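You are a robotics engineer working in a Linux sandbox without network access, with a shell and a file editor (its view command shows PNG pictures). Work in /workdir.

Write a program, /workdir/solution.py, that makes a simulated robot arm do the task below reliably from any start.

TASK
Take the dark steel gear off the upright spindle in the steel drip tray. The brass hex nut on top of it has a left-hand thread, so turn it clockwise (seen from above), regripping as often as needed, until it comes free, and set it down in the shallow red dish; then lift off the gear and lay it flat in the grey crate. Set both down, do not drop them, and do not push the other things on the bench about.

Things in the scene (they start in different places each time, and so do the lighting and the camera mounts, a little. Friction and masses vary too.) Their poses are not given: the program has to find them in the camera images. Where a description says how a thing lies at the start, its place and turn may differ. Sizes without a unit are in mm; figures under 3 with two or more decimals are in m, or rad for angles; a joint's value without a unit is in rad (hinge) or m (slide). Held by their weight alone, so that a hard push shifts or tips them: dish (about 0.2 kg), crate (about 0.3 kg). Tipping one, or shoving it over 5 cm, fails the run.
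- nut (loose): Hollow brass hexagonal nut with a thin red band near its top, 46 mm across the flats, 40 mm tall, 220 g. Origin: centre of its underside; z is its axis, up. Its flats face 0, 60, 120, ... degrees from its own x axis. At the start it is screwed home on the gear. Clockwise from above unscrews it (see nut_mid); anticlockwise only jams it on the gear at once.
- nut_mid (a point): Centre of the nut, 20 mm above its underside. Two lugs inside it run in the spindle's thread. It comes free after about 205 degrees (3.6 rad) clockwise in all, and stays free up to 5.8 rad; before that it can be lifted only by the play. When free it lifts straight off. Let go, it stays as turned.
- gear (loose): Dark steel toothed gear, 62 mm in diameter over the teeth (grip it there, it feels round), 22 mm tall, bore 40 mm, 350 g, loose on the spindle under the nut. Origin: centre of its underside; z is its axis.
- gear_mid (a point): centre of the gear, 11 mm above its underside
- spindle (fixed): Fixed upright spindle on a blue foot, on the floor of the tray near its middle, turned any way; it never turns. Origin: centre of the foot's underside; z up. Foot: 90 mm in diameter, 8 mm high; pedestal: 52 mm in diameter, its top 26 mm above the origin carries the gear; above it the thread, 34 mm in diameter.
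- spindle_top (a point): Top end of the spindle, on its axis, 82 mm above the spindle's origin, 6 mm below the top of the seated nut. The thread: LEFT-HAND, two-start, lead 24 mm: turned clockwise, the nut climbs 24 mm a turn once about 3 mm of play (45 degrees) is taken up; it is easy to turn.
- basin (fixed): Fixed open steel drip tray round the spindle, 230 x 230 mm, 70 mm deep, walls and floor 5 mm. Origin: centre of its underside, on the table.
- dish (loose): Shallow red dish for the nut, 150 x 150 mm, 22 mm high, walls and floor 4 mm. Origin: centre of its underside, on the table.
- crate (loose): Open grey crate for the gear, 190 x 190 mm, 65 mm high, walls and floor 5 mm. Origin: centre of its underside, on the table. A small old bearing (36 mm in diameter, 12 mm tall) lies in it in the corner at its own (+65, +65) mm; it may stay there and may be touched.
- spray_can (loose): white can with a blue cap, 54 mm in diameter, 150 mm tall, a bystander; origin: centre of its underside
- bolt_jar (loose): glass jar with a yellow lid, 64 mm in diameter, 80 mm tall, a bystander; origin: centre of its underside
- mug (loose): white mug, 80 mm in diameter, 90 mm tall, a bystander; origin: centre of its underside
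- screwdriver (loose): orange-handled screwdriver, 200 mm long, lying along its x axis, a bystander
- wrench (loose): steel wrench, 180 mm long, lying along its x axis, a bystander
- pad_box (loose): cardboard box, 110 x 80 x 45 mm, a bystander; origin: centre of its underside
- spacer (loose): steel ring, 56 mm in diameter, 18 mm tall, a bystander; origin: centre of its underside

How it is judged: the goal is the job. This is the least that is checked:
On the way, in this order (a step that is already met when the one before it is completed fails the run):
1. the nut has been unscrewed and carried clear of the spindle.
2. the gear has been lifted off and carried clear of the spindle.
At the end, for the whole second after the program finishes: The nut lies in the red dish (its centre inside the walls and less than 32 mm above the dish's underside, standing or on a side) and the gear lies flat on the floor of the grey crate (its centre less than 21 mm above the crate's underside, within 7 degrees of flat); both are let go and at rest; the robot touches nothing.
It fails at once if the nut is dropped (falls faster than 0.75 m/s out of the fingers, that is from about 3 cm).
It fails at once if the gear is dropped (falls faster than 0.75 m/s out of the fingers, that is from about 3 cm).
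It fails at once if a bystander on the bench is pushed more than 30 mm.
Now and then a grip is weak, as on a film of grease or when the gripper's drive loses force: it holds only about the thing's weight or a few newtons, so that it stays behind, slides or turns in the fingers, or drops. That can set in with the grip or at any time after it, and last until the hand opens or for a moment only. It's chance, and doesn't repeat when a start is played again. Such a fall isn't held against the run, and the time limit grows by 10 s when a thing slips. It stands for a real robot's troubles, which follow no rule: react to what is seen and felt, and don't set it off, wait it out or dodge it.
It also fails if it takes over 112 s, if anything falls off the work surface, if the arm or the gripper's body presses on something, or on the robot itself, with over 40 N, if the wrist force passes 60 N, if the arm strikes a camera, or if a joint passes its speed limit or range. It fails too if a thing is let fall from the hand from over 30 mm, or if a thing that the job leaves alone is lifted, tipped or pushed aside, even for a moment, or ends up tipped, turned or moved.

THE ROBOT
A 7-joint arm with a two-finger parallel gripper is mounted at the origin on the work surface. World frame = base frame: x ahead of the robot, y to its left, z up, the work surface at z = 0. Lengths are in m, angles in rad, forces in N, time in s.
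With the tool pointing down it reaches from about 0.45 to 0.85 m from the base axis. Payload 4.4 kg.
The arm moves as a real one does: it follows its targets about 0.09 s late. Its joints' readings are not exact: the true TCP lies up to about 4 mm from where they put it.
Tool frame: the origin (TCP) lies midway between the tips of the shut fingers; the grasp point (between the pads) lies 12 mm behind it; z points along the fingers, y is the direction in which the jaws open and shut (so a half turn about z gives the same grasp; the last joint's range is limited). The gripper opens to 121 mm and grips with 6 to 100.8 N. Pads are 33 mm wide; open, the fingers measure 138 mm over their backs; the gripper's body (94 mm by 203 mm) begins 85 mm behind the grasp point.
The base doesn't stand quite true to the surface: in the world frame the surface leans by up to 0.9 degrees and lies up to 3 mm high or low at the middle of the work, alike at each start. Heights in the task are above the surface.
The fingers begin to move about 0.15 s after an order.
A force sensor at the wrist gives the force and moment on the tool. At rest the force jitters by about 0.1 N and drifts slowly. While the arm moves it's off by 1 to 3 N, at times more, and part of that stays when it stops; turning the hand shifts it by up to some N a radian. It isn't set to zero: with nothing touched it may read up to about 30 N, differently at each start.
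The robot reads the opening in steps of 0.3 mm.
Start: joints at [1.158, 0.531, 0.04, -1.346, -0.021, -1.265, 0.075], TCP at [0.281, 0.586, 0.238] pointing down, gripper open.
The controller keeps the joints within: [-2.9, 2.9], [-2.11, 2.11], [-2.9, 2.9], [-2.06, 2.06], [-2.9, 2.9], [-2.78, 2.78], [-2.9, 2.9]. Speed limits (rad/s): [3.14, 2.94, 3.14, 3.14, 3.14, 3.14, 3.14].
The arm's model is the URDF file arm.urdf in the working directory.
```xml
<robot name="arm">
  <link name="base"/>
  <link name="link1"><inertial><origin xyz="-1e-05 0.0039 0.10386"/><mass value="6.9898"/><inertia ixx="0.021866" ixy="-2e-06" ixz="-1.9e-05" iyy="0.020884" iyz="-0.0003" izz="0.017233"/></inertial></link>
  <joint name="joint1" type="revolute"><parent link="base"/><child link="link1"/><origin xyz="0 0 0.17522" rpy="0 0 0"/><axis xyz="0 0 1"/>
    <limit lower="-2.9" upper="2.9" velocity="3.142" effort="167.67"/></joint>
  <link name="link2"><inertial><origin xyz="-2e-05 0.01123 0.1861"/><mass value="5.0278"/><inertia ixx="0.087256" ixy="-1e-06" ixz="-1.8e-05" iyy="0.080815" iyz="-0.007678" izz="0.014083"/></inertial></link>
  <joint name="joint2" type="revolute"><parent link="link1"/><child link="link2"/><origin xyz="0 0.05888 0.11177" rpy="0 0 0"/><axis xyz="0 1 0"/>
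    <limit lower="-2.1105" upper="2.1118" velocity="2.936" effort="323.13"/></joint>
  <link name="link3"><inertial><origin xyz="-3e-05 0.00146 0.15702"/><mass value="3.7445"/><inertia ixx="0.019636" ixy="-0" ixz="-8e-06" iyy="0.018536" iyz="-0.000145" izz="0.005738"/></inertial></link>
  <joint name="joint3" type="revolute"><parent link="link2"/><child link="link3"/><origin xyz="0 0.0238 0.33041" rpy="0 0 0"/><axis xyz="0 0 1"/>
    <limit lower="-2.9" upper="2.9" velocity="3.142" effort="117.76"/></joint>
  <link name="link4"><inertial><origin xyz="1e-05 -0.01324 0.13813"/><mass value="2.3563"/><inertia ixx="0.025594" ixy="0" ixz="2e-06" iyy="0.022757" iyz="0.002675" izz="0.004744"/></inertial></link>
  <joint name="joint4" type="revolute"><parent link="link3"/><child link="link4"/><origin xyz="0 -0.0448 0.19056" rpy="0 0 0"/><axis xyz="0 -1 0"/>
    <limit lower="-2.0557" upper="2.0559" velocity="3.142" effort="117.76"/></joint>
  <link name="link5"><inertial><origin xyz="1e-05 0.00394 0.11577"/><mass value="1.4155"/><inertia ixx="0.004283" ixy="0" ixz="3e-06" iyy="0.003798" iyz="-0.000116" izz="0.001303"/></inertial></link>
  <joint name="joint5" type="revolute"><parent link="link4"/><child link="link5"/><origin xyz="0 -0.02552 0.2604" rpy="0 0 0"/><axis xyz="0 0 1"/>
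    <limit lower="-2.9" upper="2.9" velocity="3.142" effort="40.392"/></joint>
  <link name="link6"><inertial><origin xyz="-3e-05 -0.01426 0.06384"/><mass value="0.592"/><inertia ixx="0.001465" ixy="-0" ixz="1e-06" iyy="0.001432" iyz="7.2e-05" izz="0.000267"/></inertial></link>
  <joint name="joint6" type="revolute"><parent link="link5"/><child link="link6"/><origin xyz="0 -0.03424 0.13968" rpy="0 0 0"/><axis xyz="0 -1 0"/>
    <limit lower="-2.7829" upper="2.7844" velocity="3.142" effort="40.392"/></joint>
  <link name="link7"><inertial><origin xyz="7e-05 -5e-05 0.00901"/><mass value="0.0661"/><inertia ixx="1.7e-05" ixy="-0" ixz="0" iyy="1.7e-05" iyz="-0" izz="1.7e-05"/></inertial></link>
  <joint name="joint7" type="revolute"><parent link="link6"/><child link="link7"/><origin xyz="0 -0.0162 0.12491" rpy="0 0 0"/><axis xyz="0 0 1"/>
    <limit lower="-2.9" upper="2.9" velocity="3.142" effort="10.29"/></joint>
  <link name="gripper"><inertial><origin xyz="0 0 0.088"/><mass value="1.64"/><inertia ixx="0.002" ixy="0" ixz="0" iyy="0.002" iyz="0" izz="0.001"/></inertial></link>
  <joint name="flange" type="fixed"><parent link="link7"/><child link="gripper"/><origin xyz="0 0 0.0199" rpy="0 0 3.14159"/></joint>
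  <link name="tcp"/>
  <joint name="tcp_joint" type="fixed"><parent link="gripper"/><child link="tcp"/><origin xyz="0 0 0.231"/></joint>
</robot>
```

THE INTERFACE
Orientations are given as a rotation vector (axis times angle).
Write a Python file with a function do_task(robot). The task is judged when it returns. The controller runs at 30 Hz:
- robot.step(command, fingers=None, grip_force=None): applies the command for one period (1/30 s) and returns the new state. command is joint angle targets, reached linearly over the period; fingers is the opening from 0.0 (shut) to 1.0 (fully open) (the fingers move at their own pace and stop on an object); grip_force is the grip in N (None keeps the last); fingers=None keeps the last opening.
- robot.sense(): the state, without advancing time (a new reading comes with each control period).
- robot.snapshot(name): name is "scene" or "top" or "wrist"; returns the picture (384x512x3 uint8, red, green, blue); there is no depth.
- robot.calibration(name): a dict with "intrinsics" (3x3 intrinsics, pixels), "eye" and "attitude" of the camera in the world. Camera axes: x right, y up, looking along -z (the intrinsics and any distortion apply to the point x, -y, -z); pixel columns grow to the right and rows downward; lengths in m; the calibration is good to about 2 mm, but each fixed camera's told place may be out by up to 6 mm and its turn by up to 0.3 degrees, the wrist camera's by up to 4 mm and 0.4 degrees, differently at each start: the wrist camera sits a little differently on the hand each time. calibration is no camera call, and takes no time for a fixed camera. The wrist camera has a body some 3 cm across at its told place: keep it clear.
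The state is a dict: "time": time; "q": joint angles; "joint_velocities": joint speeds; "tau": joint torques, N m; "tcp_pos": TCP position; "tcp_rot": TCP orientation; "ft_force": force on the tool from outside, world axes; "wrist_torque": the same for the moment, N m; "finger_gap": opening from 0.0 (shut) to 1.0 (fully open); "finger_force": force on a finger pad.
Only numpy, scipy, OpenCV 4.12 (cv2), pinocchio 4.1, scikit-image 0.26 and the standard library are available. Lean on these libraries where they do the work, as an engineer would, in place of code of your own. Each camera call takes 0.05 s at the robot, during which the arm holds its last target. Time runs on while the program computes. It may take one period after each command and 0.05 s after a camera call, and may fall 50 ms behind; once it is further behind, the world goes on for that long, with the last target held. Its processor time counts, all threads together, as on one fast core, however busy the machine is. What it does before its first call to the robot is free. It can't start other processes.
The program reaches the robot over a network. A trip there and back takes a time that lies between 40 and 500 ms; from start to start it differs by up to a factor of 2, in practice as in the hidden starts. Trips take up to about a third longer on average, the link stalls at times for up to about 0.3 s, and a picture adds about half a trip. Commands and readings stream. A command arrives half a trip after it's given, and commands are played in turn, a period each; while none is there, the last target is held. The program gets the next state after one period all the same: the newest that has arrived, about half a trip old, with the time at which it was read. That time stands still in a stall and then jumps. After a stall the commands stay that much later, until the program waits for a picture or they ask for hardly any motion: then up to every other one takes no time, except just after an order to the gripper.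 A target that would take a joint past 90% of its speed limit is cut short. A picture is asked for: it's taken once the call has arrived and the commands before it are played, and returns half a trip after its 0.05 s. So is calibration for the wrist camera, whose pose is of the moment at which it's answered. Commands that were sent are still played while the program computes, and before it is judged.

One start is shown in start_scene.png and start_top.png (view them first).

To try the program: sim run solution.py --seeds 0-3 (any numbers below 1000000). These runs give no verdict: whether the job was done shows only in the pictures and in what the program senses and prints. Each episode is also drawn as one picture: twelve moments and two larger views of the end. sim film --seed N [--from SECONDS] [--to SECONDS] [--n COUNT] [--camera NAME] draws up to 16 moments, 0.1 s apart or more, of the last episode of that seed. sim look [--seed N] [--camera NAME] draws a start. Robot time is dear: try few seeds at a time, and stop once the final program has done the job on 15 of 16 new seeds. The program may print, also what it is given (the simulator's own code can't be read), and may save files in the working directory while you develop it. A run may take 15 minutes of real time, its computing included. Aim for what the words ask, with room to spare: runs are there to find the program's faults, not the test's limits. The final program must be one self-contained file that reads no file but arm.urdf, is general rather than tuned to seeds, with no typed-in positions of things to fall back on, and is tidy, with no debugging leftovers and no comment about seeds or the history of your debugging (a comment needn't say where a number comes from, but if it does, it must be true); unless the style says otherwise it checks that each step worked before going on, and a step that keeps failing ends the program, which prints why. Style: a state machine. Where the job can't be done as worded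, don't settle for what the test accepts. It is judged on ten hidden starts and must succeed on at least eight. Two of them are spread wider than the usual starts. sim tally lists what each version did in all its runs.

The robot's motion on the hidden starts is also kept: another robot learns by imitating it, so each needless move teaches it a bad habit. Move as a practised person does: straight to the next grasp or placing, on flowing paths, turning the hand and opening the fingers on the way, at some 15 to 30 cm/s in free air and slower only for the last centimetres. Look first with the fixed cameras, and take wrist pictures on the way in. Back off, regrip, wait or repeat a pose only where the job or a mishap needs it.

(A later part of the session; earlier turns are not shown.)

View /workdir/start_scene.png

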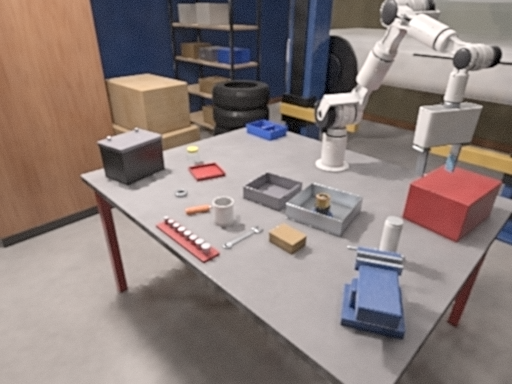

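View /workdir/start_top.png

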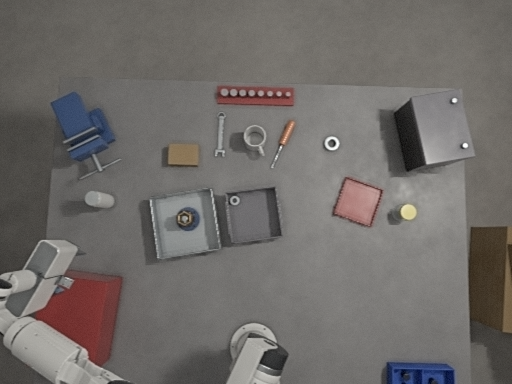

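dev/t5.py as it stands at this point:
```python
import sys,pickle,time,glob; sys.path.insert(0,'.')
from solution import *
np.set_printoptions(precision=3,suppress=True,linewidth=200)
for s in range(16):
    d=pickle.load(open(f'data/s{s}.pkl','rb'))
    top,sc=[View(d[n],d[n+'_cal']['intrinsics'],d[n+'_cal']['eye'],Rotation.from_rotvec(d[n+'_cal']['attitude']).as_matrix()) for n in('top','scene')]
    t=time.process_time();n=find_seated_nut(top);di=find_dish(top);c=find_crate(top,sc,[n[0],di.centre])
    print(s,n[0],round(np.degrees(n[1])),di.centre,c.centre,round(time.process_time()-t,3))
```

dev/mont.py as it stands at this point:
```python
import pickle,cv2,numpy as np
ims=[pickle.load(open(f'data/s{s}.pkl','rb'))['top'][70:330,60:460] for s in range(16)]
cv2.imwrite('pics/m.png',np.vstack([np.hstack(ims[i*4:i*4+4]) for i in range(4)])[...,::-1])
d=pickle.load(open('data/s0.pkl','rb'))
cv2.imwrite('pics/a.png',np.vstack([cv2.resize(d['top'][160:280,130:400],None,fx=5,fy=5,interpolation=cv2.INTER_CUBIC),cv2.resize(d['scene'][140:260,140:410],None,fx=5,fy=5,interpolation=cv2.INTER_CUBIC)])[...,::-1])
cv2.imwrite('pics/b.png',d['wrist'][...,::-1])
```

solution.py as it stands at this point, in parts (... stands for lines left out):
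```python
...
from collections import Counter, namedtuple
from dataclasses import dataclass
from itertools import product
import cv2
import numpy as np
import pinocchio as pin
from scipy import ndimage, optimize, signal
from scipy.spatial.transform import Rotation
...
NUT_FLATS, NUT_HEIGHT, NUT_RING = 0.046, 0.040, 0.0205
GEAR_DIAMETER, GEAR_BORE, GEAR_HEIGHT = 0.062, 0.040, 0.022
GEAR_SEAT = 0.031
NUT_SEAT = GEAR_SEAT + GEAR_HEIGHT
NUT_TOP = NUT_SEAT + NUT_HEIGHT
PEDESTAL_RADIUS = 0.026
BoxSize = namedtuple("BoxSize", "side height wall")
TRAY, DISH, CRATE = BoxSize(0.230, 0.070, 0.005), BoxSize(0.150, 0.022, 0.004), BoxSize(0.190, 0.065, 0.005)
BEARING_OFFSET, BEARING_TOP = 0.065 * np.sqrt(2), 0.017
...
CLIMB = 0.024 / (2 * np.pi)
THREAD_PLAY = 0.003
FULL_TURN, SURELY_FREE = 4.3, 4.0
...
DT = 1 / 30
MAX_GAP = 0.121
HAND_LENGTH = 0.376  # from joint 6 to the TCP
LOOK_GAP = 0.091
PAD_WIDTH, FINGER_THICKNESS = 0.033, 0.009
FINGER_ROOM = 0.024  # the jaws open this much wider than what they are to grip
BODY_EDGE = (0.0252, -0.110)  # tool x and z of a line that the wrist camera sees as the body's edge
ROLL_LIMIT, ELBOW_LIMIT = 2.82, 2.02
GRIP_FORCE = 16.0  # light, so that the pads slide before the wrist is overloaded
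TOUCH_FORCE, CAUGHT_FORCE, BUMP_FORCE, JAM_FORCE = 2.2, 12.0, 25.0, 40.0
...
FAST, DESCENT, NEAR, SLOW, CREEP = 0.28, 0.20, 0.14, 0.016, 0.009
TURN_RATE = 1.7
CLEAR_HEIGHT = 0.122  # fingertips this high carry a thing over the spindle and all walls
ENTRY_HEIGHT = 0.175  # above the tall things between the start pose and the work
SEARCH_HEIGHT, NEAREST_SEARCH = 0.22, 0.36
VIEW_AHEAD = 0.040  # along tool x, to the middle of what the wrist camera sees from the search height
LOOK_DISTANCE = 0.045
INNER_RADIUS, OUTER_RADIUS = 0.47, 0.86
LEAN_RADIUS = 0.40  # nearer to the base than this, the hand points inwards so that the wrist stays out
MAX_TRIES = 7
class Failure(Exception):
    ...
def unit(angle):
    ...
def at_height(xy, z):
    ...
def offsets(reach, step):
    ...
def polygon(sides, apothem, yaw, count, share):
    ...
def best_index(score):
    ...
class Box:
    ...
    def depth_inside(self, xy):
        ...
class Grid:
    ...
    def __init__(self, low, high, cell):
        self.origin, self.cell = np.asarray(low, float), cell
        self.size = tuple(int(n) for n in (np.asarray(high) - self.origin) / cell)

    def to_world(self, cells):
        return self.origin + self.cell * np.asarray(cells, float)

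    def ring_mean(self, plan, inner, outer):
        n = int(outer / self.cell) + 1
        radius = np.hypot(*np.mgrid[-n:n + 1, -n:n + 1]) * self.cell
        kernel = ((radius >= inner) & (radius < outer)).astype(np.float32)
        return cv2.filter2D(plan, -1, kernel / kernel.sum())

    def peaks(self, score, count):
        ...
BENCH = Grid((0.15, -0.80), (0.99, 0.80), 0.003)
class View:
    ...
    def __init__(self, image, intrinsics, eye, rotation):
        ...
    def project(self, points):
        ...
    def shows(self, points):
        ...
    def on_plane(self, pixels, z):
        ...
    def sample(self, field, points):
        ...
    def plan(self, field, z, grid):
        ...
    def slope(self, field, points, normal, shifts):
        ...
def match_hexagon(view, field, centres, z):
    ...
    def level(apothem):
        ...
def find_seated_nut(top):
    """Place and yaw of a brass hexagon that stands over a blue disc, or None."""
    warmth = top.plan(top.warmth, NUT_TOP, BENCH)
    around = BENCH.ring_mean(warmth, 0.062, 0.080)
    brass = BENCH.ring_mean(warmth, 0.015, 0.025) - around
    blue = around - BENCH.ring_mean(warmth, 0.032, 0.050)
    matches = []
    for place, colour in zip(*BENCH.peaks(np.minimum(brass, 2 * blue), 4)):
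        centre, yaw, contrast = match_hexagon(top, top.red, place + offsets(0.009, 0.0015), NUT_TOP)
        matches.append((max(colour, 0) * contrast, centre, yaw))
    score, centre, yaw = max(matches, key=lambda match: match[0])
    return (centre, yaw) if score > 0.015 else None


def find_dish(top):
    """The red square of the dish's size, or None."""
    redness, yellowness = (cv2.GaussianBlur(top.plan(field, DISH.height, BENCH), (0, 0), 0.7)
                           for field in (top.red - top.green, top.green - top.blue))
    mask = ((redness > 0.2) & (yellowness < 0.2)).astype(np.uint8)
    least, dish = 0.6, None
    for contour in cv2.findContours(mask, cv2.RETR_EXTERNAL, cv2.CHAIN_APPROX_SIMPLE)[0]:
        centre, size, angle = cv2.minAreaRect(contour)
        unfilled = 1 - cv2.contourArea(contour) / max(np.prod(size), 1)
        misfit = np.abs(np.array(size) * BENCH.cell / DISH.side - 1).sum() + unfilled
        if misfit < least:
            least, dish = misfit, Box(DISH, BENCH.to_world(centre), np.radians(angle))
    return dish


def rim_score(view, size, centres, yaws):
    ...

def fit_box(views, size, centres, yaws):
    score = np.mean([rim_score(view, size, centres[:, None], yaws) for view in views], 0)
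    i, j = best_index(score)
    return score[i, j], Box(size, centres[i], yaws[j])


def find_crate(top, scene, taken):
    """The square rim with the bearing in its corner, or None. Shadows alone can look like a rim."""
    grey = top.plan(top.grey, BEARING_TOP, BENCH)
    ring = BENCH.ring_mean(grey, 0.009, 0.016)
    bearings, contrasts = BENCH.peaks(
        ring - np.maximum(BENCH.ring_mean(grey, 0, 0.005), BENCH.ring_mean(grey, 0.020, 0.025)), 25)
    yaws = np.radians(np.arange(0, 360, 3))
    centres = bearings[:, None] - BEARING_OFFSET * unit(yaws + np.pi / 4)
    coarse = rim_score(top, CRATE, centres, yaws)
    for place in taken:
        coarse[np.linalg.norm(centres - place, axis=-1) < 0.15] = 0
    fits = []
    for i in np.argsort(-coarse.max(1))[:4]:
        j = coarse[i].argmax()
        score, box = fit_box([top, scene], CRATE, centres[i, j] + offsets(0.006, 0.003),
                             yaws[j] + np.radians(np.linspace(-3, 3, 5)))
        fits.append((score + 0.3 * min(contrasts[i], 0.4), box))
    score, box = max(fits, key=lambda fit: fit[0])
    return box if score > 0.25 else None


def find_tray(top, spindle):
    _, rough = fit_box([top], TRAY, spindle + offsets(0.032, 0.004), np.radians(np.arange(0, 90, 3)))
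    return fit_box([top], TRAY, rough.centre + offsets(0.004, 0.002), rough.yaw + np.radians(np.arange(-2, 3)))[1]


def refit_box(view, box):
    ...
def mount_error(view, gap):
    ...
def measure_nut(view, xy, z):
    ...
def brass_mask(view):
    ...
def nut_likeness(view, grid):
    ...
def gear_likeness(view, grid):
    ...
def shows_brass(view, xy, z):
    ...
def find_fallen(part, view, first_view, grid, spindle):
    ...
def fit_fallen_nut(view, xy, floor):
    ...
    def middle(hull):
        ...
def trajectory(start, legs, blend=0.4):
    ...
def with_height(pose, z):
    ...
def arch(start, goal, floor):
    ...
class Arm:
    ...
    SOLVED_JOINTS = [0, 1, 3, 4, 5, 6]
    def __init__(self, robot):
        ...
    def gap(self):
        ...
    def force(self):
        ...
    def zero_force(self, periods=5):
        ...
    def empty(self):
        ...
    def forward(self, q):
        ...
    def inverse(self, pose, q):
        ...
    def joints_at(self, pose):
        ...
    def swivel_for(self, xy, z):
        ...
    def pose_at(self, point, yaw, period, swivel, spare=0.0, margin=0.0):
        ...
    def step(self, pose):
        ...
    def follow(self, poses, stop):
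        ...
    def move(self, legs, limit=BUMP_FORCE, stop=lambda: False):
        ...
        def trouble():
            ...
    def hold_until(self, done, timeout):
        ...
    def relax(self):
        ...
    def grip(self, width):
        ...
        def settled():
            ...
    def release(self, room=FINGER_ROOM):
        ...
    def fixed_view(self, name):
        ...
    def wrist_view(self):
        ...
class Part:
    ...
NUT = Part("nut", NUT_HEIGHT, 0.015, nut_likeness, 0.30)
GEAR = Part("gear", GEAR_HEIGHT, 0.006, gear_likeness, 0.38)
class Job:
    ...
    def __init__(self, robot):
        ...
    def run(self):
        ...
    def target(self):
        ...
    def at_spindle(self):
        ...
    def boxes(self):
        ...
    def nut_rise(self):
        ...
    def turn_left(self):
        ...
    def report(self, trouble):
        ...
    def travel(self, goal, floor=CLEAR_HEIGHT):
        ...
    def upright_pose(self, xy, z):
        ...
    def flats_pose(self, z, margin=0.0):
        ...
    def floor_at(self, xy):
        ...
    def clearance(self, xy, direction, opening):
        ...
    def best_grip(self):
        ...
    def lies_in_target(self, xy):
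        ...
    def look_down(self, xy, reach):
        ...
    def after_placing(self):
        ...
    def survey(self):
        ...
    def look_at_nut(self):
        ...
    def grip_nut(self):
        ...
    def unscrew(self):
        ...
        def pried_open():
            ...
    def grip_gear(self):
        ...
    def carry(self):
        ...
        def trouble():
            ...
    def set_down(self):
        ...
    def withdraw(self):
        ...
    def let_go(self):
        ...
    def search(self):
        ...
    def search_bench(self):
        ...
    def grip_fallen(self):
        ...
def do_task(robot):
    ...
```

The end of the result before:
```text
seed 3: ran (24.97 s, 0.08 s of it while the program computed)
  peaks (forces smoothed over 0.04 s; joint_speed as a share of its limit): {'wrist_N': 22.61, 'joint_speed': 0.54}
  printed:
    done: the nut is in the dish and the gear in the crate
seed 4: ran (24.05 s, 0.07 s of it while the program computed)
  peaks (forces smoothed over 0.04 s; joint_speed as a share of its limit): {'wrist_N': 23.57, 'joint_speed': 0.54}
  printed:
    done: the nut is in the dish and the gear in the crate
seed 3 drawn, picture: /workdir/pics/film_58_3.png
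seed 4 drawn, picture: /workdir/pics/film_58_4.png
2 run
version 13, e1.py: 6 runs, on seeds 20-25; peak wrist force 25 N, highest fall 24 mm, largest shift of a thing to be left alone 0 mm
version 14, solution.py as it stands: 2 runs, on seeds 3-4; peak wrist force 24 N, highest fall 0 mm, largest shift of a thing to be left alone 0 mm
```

```bash
cd /workdir; mkdir -p looks; for s in 2 $(seq 1000 1059); do p=$(sim look --seed $s --camera top | sed 's/picture: //'); mv $p looks/$s.png; done; cat > dev/t9.py <<'E'
import sys,pickle,glob,re; sys.path.insert(0,'.')
src=open('solution.py').read()
src=src.replace("    return (centre, yaw) if score > 0.015","    M.append(score);M.append(sorted(m[0] for m in matches)[-2])\n    return (centre, yaw) if score > 0.015").replace("    return dish\n","    M.append(least)\n    return dish\n").replace("    return box if score > 0.25","    M.append(score);M.append(max([f[0] for f in fits if np.linalg.norm(f[1].centre-box.centre)>.03]+[0]))\n    return box if score > 0.25")
M=[];exec(src)
D=[pickle.load(open(f'data/s{s}.pkl','rb')) for s in range(16)]
print('same picture?',np.abs(cv2.imread('looks/2.png')[...,::-1].astype(int)-D[2]['top']).mean())
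c={k:np.mean([d['top_cal'][k] for d in D],0) for k in D[0]['top_cal']}
out=[];A=[]
for f in ['start_top.png']+sorted(glob.glob('looks/1*.png'))[:59]:
    im=cv2.imread(f)[...,::-1].copy();top=View(im,c['intrinsics'],c['eye'],Rotation.from_rotvec(c['attitude']).as_matrix());M.clear()
    n=find_seated_nut(top);di=find_dish(top)
    if n is None or di is None: print(f,'FAIL',M)
    else:
        cr=find_crate(top,top,[n[0],di.centre]);A.append(list(M)+[np.linalg.norm(p) for p in(n[0],di.centre,cr.centre)])
        for p,z in((n[0],.09),(di.centre,.02),(cr.centre,.06)): cv2.circle(im,top.project(at_height(p,z)).round().astype(int),3,(0,255,0),-1)
    out.append(im[125:285,105:425])
A=np.array(A);np.set_printoptions(precision=3,suppress=True);print('nut,2nd,dish,crate,2nd,radii');print(A.min(0),A.max(0),(A[:,0]/np.maximum(A[:,1],1e-4)).min(),(A[:,3]-A[:,4]).min())
cv2.imwrite('pics/a.png',np.vstack([np.hstack(out[i*6:i*6+6]) for i in range(10)])[...,::-1])
E
python3 dev/t9.py
```

View /workdir/pics/a.png

```text
same picture? 2.182500203450521
nut,2nd,dish,crate,2nd,radii
[0.035 0.005 0.038 0.455 0.    0.432 0.425 0.437] [0.171 0.033 0.238 1.096 0.654 0.733 0.718 0.936] 1.8917122832618665 0.008463740348815918
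```

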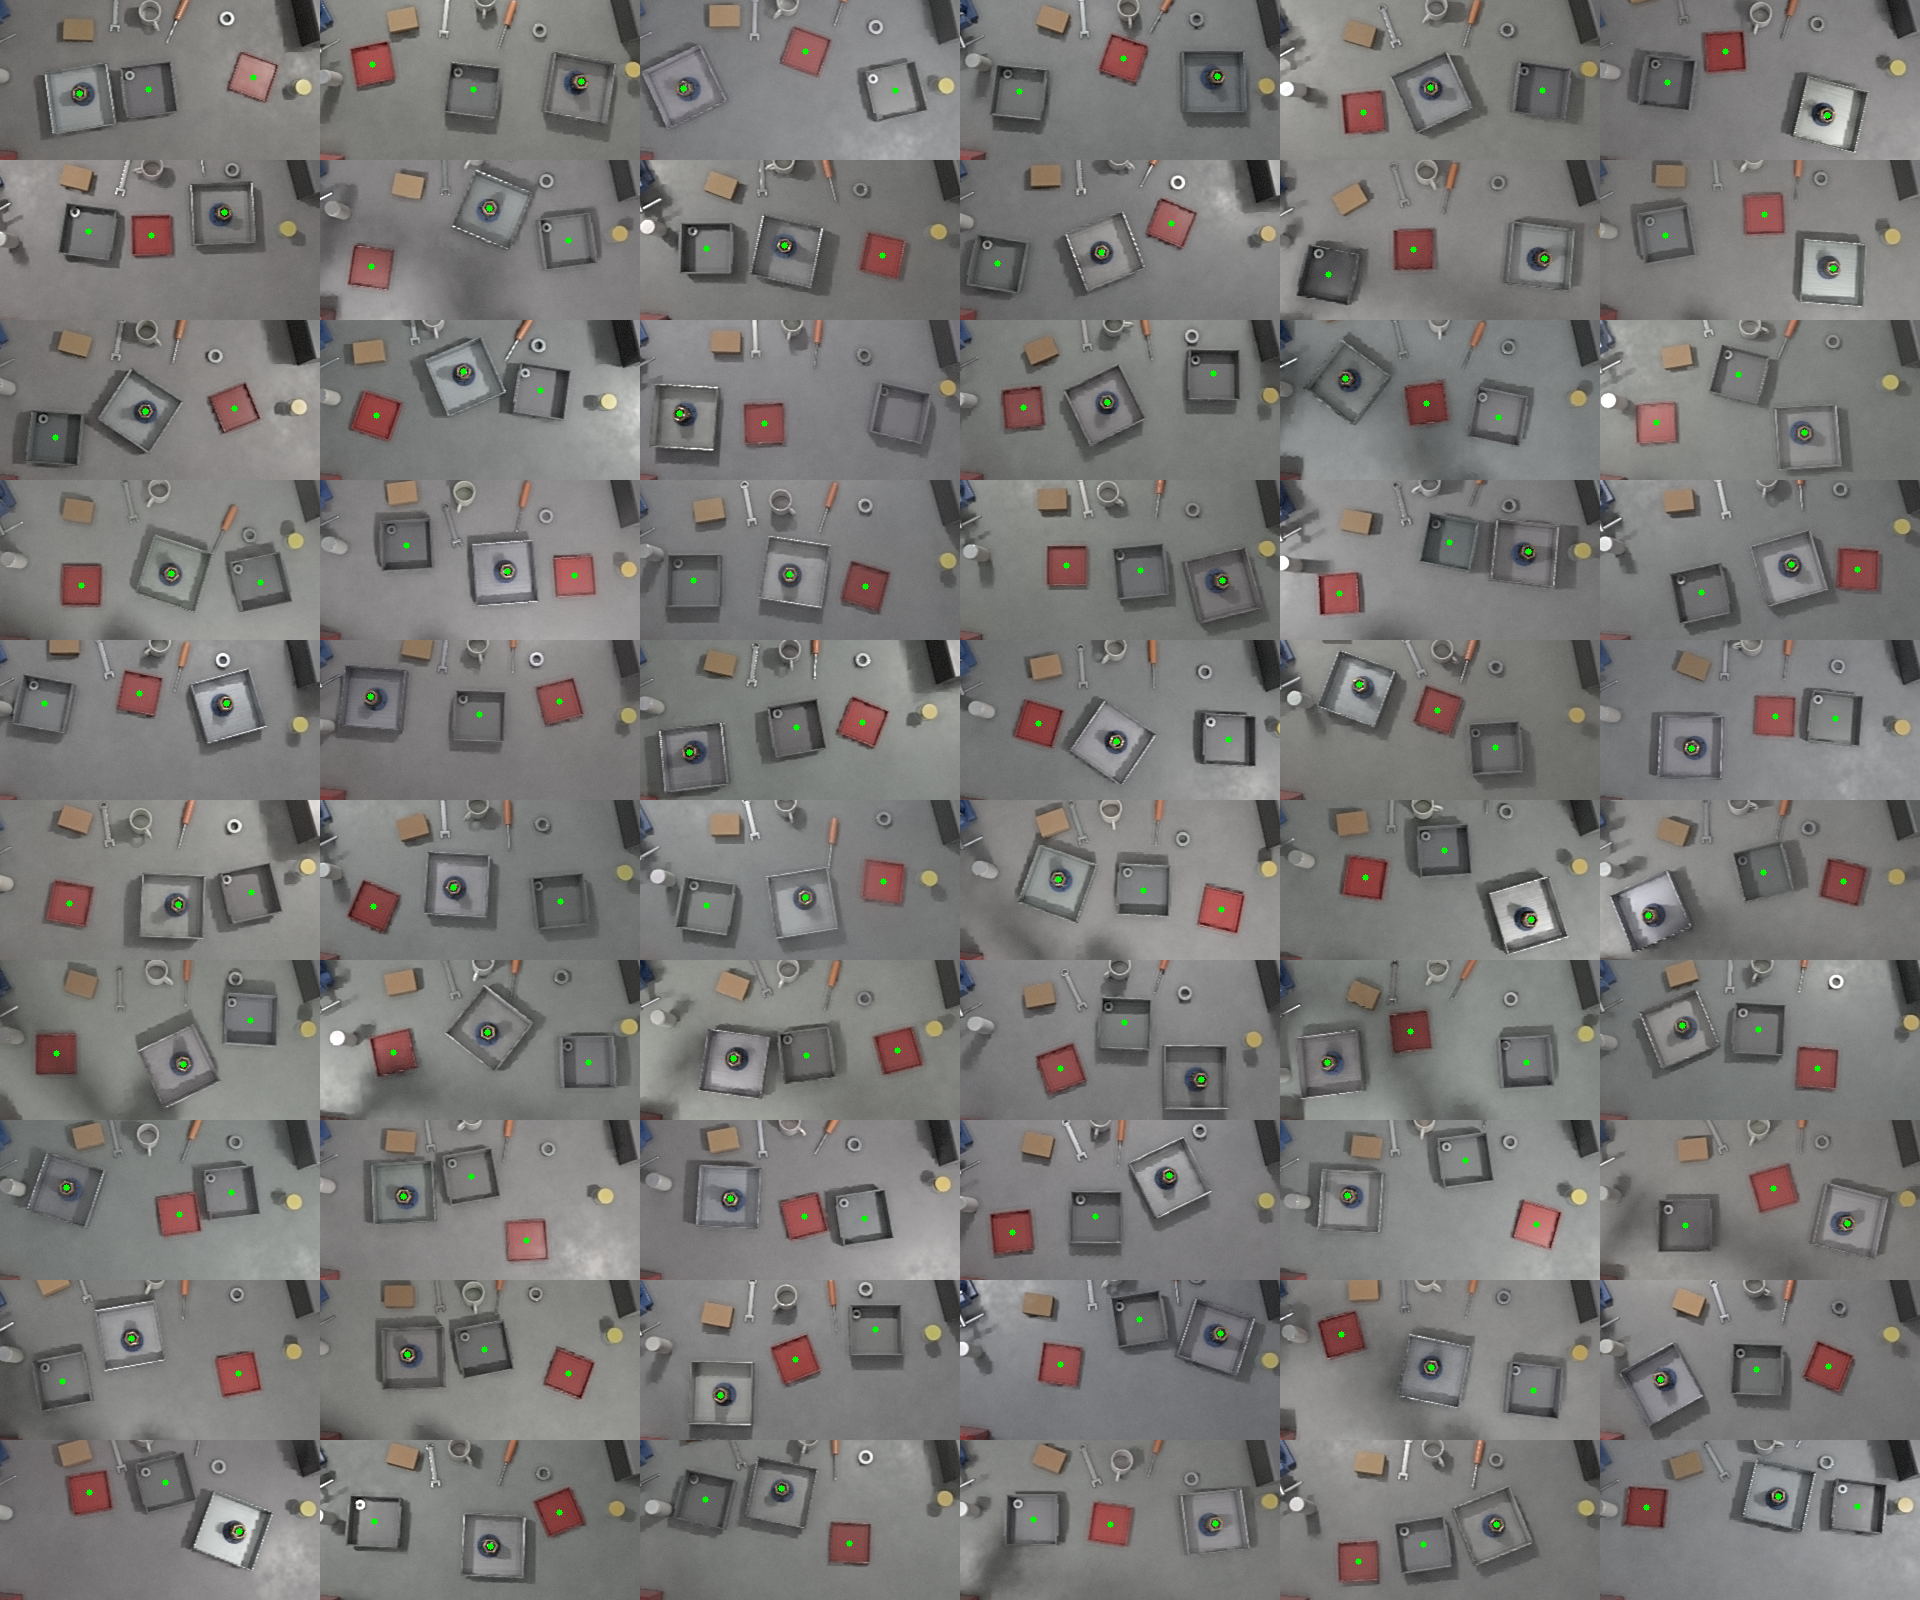

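```bash
cd /workdir; python3 - <<'E'
exec(open('dev/ed.py').read())
between("    bearings, contrasts = BENCH.peaks(","    fits = []\n    for i in np.argsort(-coarse",'''    contrast = ring - np.maximum(BENCH.ring_mean(grey, 0, 0.005), BENCH.ring_mean(grey, 0.020, 0.025))
    bearings, contrasts = BENCH.peaks(contrast, 70)
    yaws = np.radians(np.arange(0, 360, 3))
    centres = bearings[:, None] - BEARING_OFFSET * unit(yaws + np.pi / 4)
    free = np.linalg.norm(centres, axis=-1) < OUTER_RADIUS
    for place in taken:
        free &= np.linalg.norm(centres - place, axis=-1) > 0.15
    coarse = np.zeros(free.shape)
    coarse[free] = rim_score(top, CRATE, centres[free], np.broadcast_to(yaws, free.shape)[free])
''')
rep("np.argsort(-coarse.max(1))[:4]","np.argsort(-coarse.max(1))[:6]")
save()
import cv2
a=cv2.imread('looks/1013.png');cv2.imwrite('pics/b.png',cv2.resize(a[120:300,300:460],None,fx=5,fy=5,interpolation=cv2.INTER_CUBIC))
E
sed -i "s/A.append(list(M)/(M[3]-M[4]<.2) and print(f,np.round(M,2),cr.centre);A.append(list(M)/" dev/t9.py; python3 dev/t9.py; python3 dev/t5.py | cut -c1-90
```

View /workdir/pics/b.png

```text
same picture? 2.182500203450521
looks/1013.png [0.1  0.03 0.13 0.38 0.37] [0.422 0.278]
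looks/1043.png [0.14 0.01 0.21 0.85 0.73] [ 0.4589685  -0.25636798]
nut,2nd,dish,crate,2nd,radii
[0.035 0.005 0.038 0.38  0.    0.432 0.425 0.437] [0.171 0.033 0.238 1.096 0.728 0.733 0.718 0.726] 1.8917122832618665 0.007294684648513794
0 [ 0.42  -0.155] 0 [0.43  0.333] [0.538 0.105] 0.158
1 [0.428 0.331] 25 [ 0.592 -0.31 ] [0.616 0.116] 0.147
2 [ 0.628 -0.105] 25 [0.581 0.178] [ 0.382 -0.331] 0.149
3 [0.447 0.236] 0 [ 0.429 -0.377] [ 0.511 -0.052] 0.135
4 [ 0.474 -0.028] 45 [0.573 0.313] [ 0.52  -0.388] 0.164
5 [ 0.536 -0.228] 20 [ 0.625 -0.021] [0.499 0.391] 0.141
6 [ 0.601 -0.262] 35 [0.571 0.088] [0.52  0.392] 0.136
7 [ 0.492 -0.388] 5 [0.574 0.336] [0.481 0.051] 0.14
8 [0.425 0.073] 45 [ 0.517 -0.283] [0.472 0.378] 0.161
9 [ 0.573 -0.389] 25 [0.494 0.383] [0.472 0.092] 0.137
10 [ 0.585 -0.302] 40 [0.514 0.205] [ 0.505 -0.018] 0.129
11 [ 0.414 -0.12 ] 20 [ 0.414 -0.39 ] [0.529 0.302] 0.156
12 [ 0.466 -0.178] 0 [0.392 0.376] [0.631 0.128] 0.153
13 [ 0.55  -0.337] 5 [0.398 0.261] [0.542 0.005] 0.149
14 [0.543 0.214] 40 [ 0.389 -0.347] [ 0.655 -0.114] 0.139
15 [0.522 0.047] 40 [ 0.517 -0.22 ] [0.525 0.392] 0.159
```

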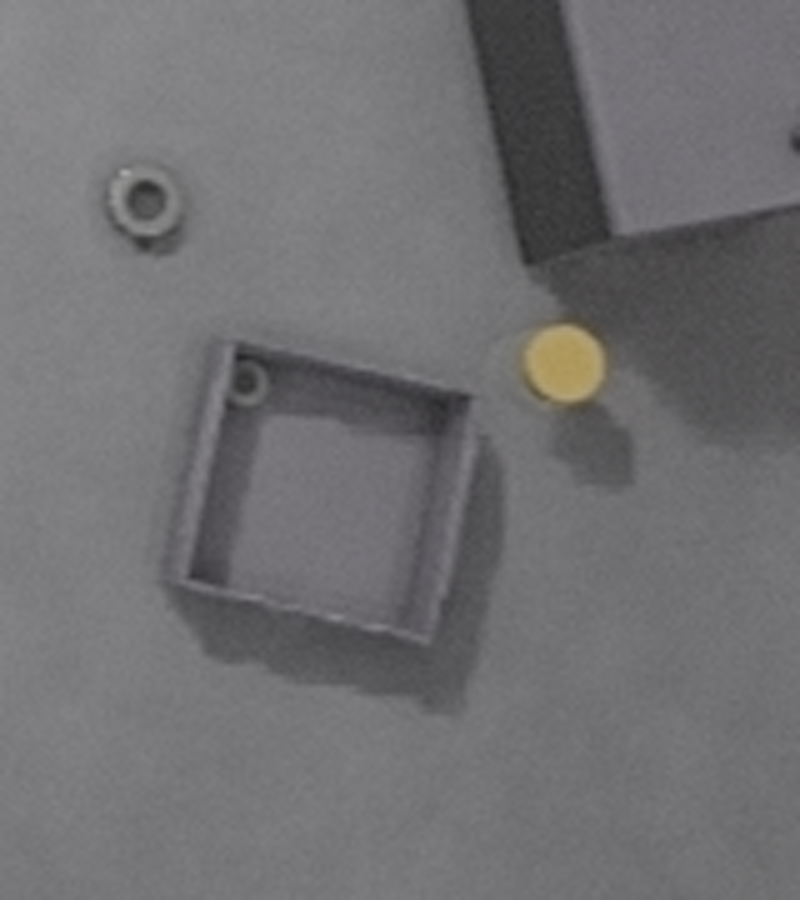

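```bash
cd /workdir; python3 dev/t5.py | cut -c1-90 > dev/before.txt; cp solution.py dev/sol_v14.py; python3 - <<'E'
exec(open('dev/ed.py').read())
between("def find_crate(","def find_tray",'''def squares_on_edges(plan, side):
    """Centres and yaws of squares that have a side along one of the plan's long straight edges."""
    picture = cv2.normalize(plan, None, 0, 255, cv2.NORM_MINMAX, cv2.CV_8U)
    ends = BENCH.to_world(cv2.createLineSegmentDetector().detect(picture)[0].reshape(-1, 2, 2))
    spans = ends[:, 1] - ends[:, 0]
    centres, yaws = [], []
    for middle, length, yaw in zip(ends.mean(1), np.hypot(*spans.T), np.arctan2(spans[:, 1], spans[:, 0])):
        if 0.35 * side < length < 1.2 * side:
            slack = max(side - length, 0) / 2 + 0.009
            for along, across in product(np.arange(-slack, slack, 0.003), (-0.003, 0, 0.003)):
                centres += [middle + along * unit(yaw) + (across + way * side / 2) * unit(yaw + np.pi / 2)
                            for way in (1, -1)]
                yaws += [yaw, yaw]
    return np.array(centres), np.array(yaws)


def find_crate(top, scene, taken):
    """The square rim of the crate's size, or None. The bearing tells it from its shadow, and its own axes."""
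    grey = top.plan(top.grey, BEARING_TOP, BENCH)
    rings = BENCH.ring_mean(grey, 0.009, 0.016) - np.maximum(BENCH.ring_mean(grey, 0, 0.005),
                                                             BENCH.ring_mean(grey, 0.020, 0.025))
    rings = np.clip(ndimage.maximum_filter(rings, 5), 0, 0.4)
    centres, yaws = squares_on_edges(top.plan(top.grey, CRATE.height, BENCH), CRATE.side - CRATE.wall)
    free = np.linalg.norm(centres, axis=1) < OUTER_RADIUS
    for place in taken:
        free &= np.linalg.norm(centres - place, axis=1) > 0.15
    centres, yaws = centres[free], yaws[free]
    coarse = rim_score(top, CRATE, centres, yaws)
    fits = []
    for _ in range(6):
        i = coarse.argmax()
        coarse[np.linalg.norm(centres - centres[i], axis=1) < 0.012] = 0
        score, box = fit_box([top, scene], CRATE, centres[i] + offsets(0.006, 0.003),
                             yaws[i] + np.radians(np.linspace(-3, 3, 5)))
        quarters = box.yaw + np.arange(4) * np.pi / 2
        bearing = BENCH.sample(rings, box.centre + BEARING_OFFSET * unit(quarters + np.pi / 4))
        fits.append((score + 0.6 * bearing.max(), Box(CRATE, box.centre, quarters[bearing.argmax()])))
    score, box = max(fits, key=lambda fit: fit[0])
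    return box if score > 0.25 else None


''')
rep("    def ring_mean(",'''    def sample(self, plan, xy):
        return ndimage.map_coordinates(plan, ((xy - self.origin) / self.cell).T[::-1], order=1)

    def ring_mean(''')
# vectorised candidates
rep('''            for along, across in product(np.arange(-slack, slack, 0.003), (-0.003, 0, 0.003)):
                centres += [middle + along * unit(yaw) + (across + way * side / 2) * unit(yaw + np.pi / 2)
                            for way in (1, -1)]
                yaws += [yaw, yaw]
    return np.array(centres), np.array(yaws)''','''            shifts = np.array(list(product(np.arange(-slack, slack, 0.003), across)))
            centres.append(middle + shifts @ unit(yaw + np.array([0, np.pi / 2])))
            yaws.append(np.full(len(shifts), yaw))
    return np.concatenate(centres), np.concatenate(yaws)''')
rep("    centres, yaws = [], []\n","    across = np.add.outer([-side / 2, side / 2], [-0.003, 0, 0.003]).ravel()\n    centres, yaws = [], []\n")
save()
E
for s in $(seq 1060 1119); do p=$(sim look --seed $s --camera top | sed 's/picture: //'); mv $p looks/$s.png; done
python3 dev/t5.py | cut -c1-90 | paste - dev/before.txt | awk -F'\t' '{print substr($1,length($1)-24),"|",substr($2,length($2)-24)}'
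sed -i 's/\[:59\]/[:119]/; s/range(10)/range(10,20)/; s/(M\[3\]-M\[4\]<.2) and print(f,np.round(M,2),cr.centre)/(M[3]-M[4]<.2 or abs((cr.yaw+3.14)%6.283-3.14)>.5) and print(f,np.round(M,2),cr.centre,cr.yaw%6.283)/' dev/t9.py; python3 dev/t9.py
```

View /workdir/pics/a.png

```text
.333] [0.538 0.104] 0.206 | .333] [0.538 0.105] 0.151
.31 ] [0.615 0.116] 0.185 | 0.31 ] [0.616 0.116] 0.14
78] [ 0.382 -0.331] 0.187 | 78] [ 0.382 -0.331] 0.144
77] [ 0.512 -0.047] 0.196 | 77] [ 0.511 -0.052] 0.134
13] [ 0.515 -0.388] 0.187 | 313] [ 0.52  -0.388] 0.16
.021] [0.5   0.391] 0.203 | .021] [0.499 0.391] 0.156
.088] [0.52  0.391] 0.211 | .088] [0.52  0.392] 0.141
.336] [0.483 0.051] 0.198 | .336] [0.481 0.051] 0.153
.283] [0.47  0.376] 0.203 | .283] [0.472 0.378] 0.168
.383] [0.471 0.093] 0.217 | .383] [0.472 0.092] 0.145
05] [ 0.503 -0.018] 0.184 | 05] [ 0.505 -0.018] 0.139
.39 ] [0.528 0.302] 0.189 | .39 ] [0.529 0.302] 0.159
.376] [0.633 0.132] 0.206 | .376] [0.631 0.128] 0.157
.261] [0.543 0.003] 0.196 | .261] [0.542 0.005] 0.153
47] [ 0.657 -0.117] 0.181 | 47] [ 0.655 -0.114] 0.149
.22 ] [0.524 0.394] 0.197 | .22 ] [0.525 0.392] 0.153
same picture? 2.182500203450521
nut,2nd,dish,crate,2nd,radii
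[0.025 0.005 0.038 0.788 0.    0.43  0.425 0.437] [0.187 0.033 0.238 1.281 0.846 0.733 0.718 0.745] 1.5104569853516745 0.22379642724990845
```

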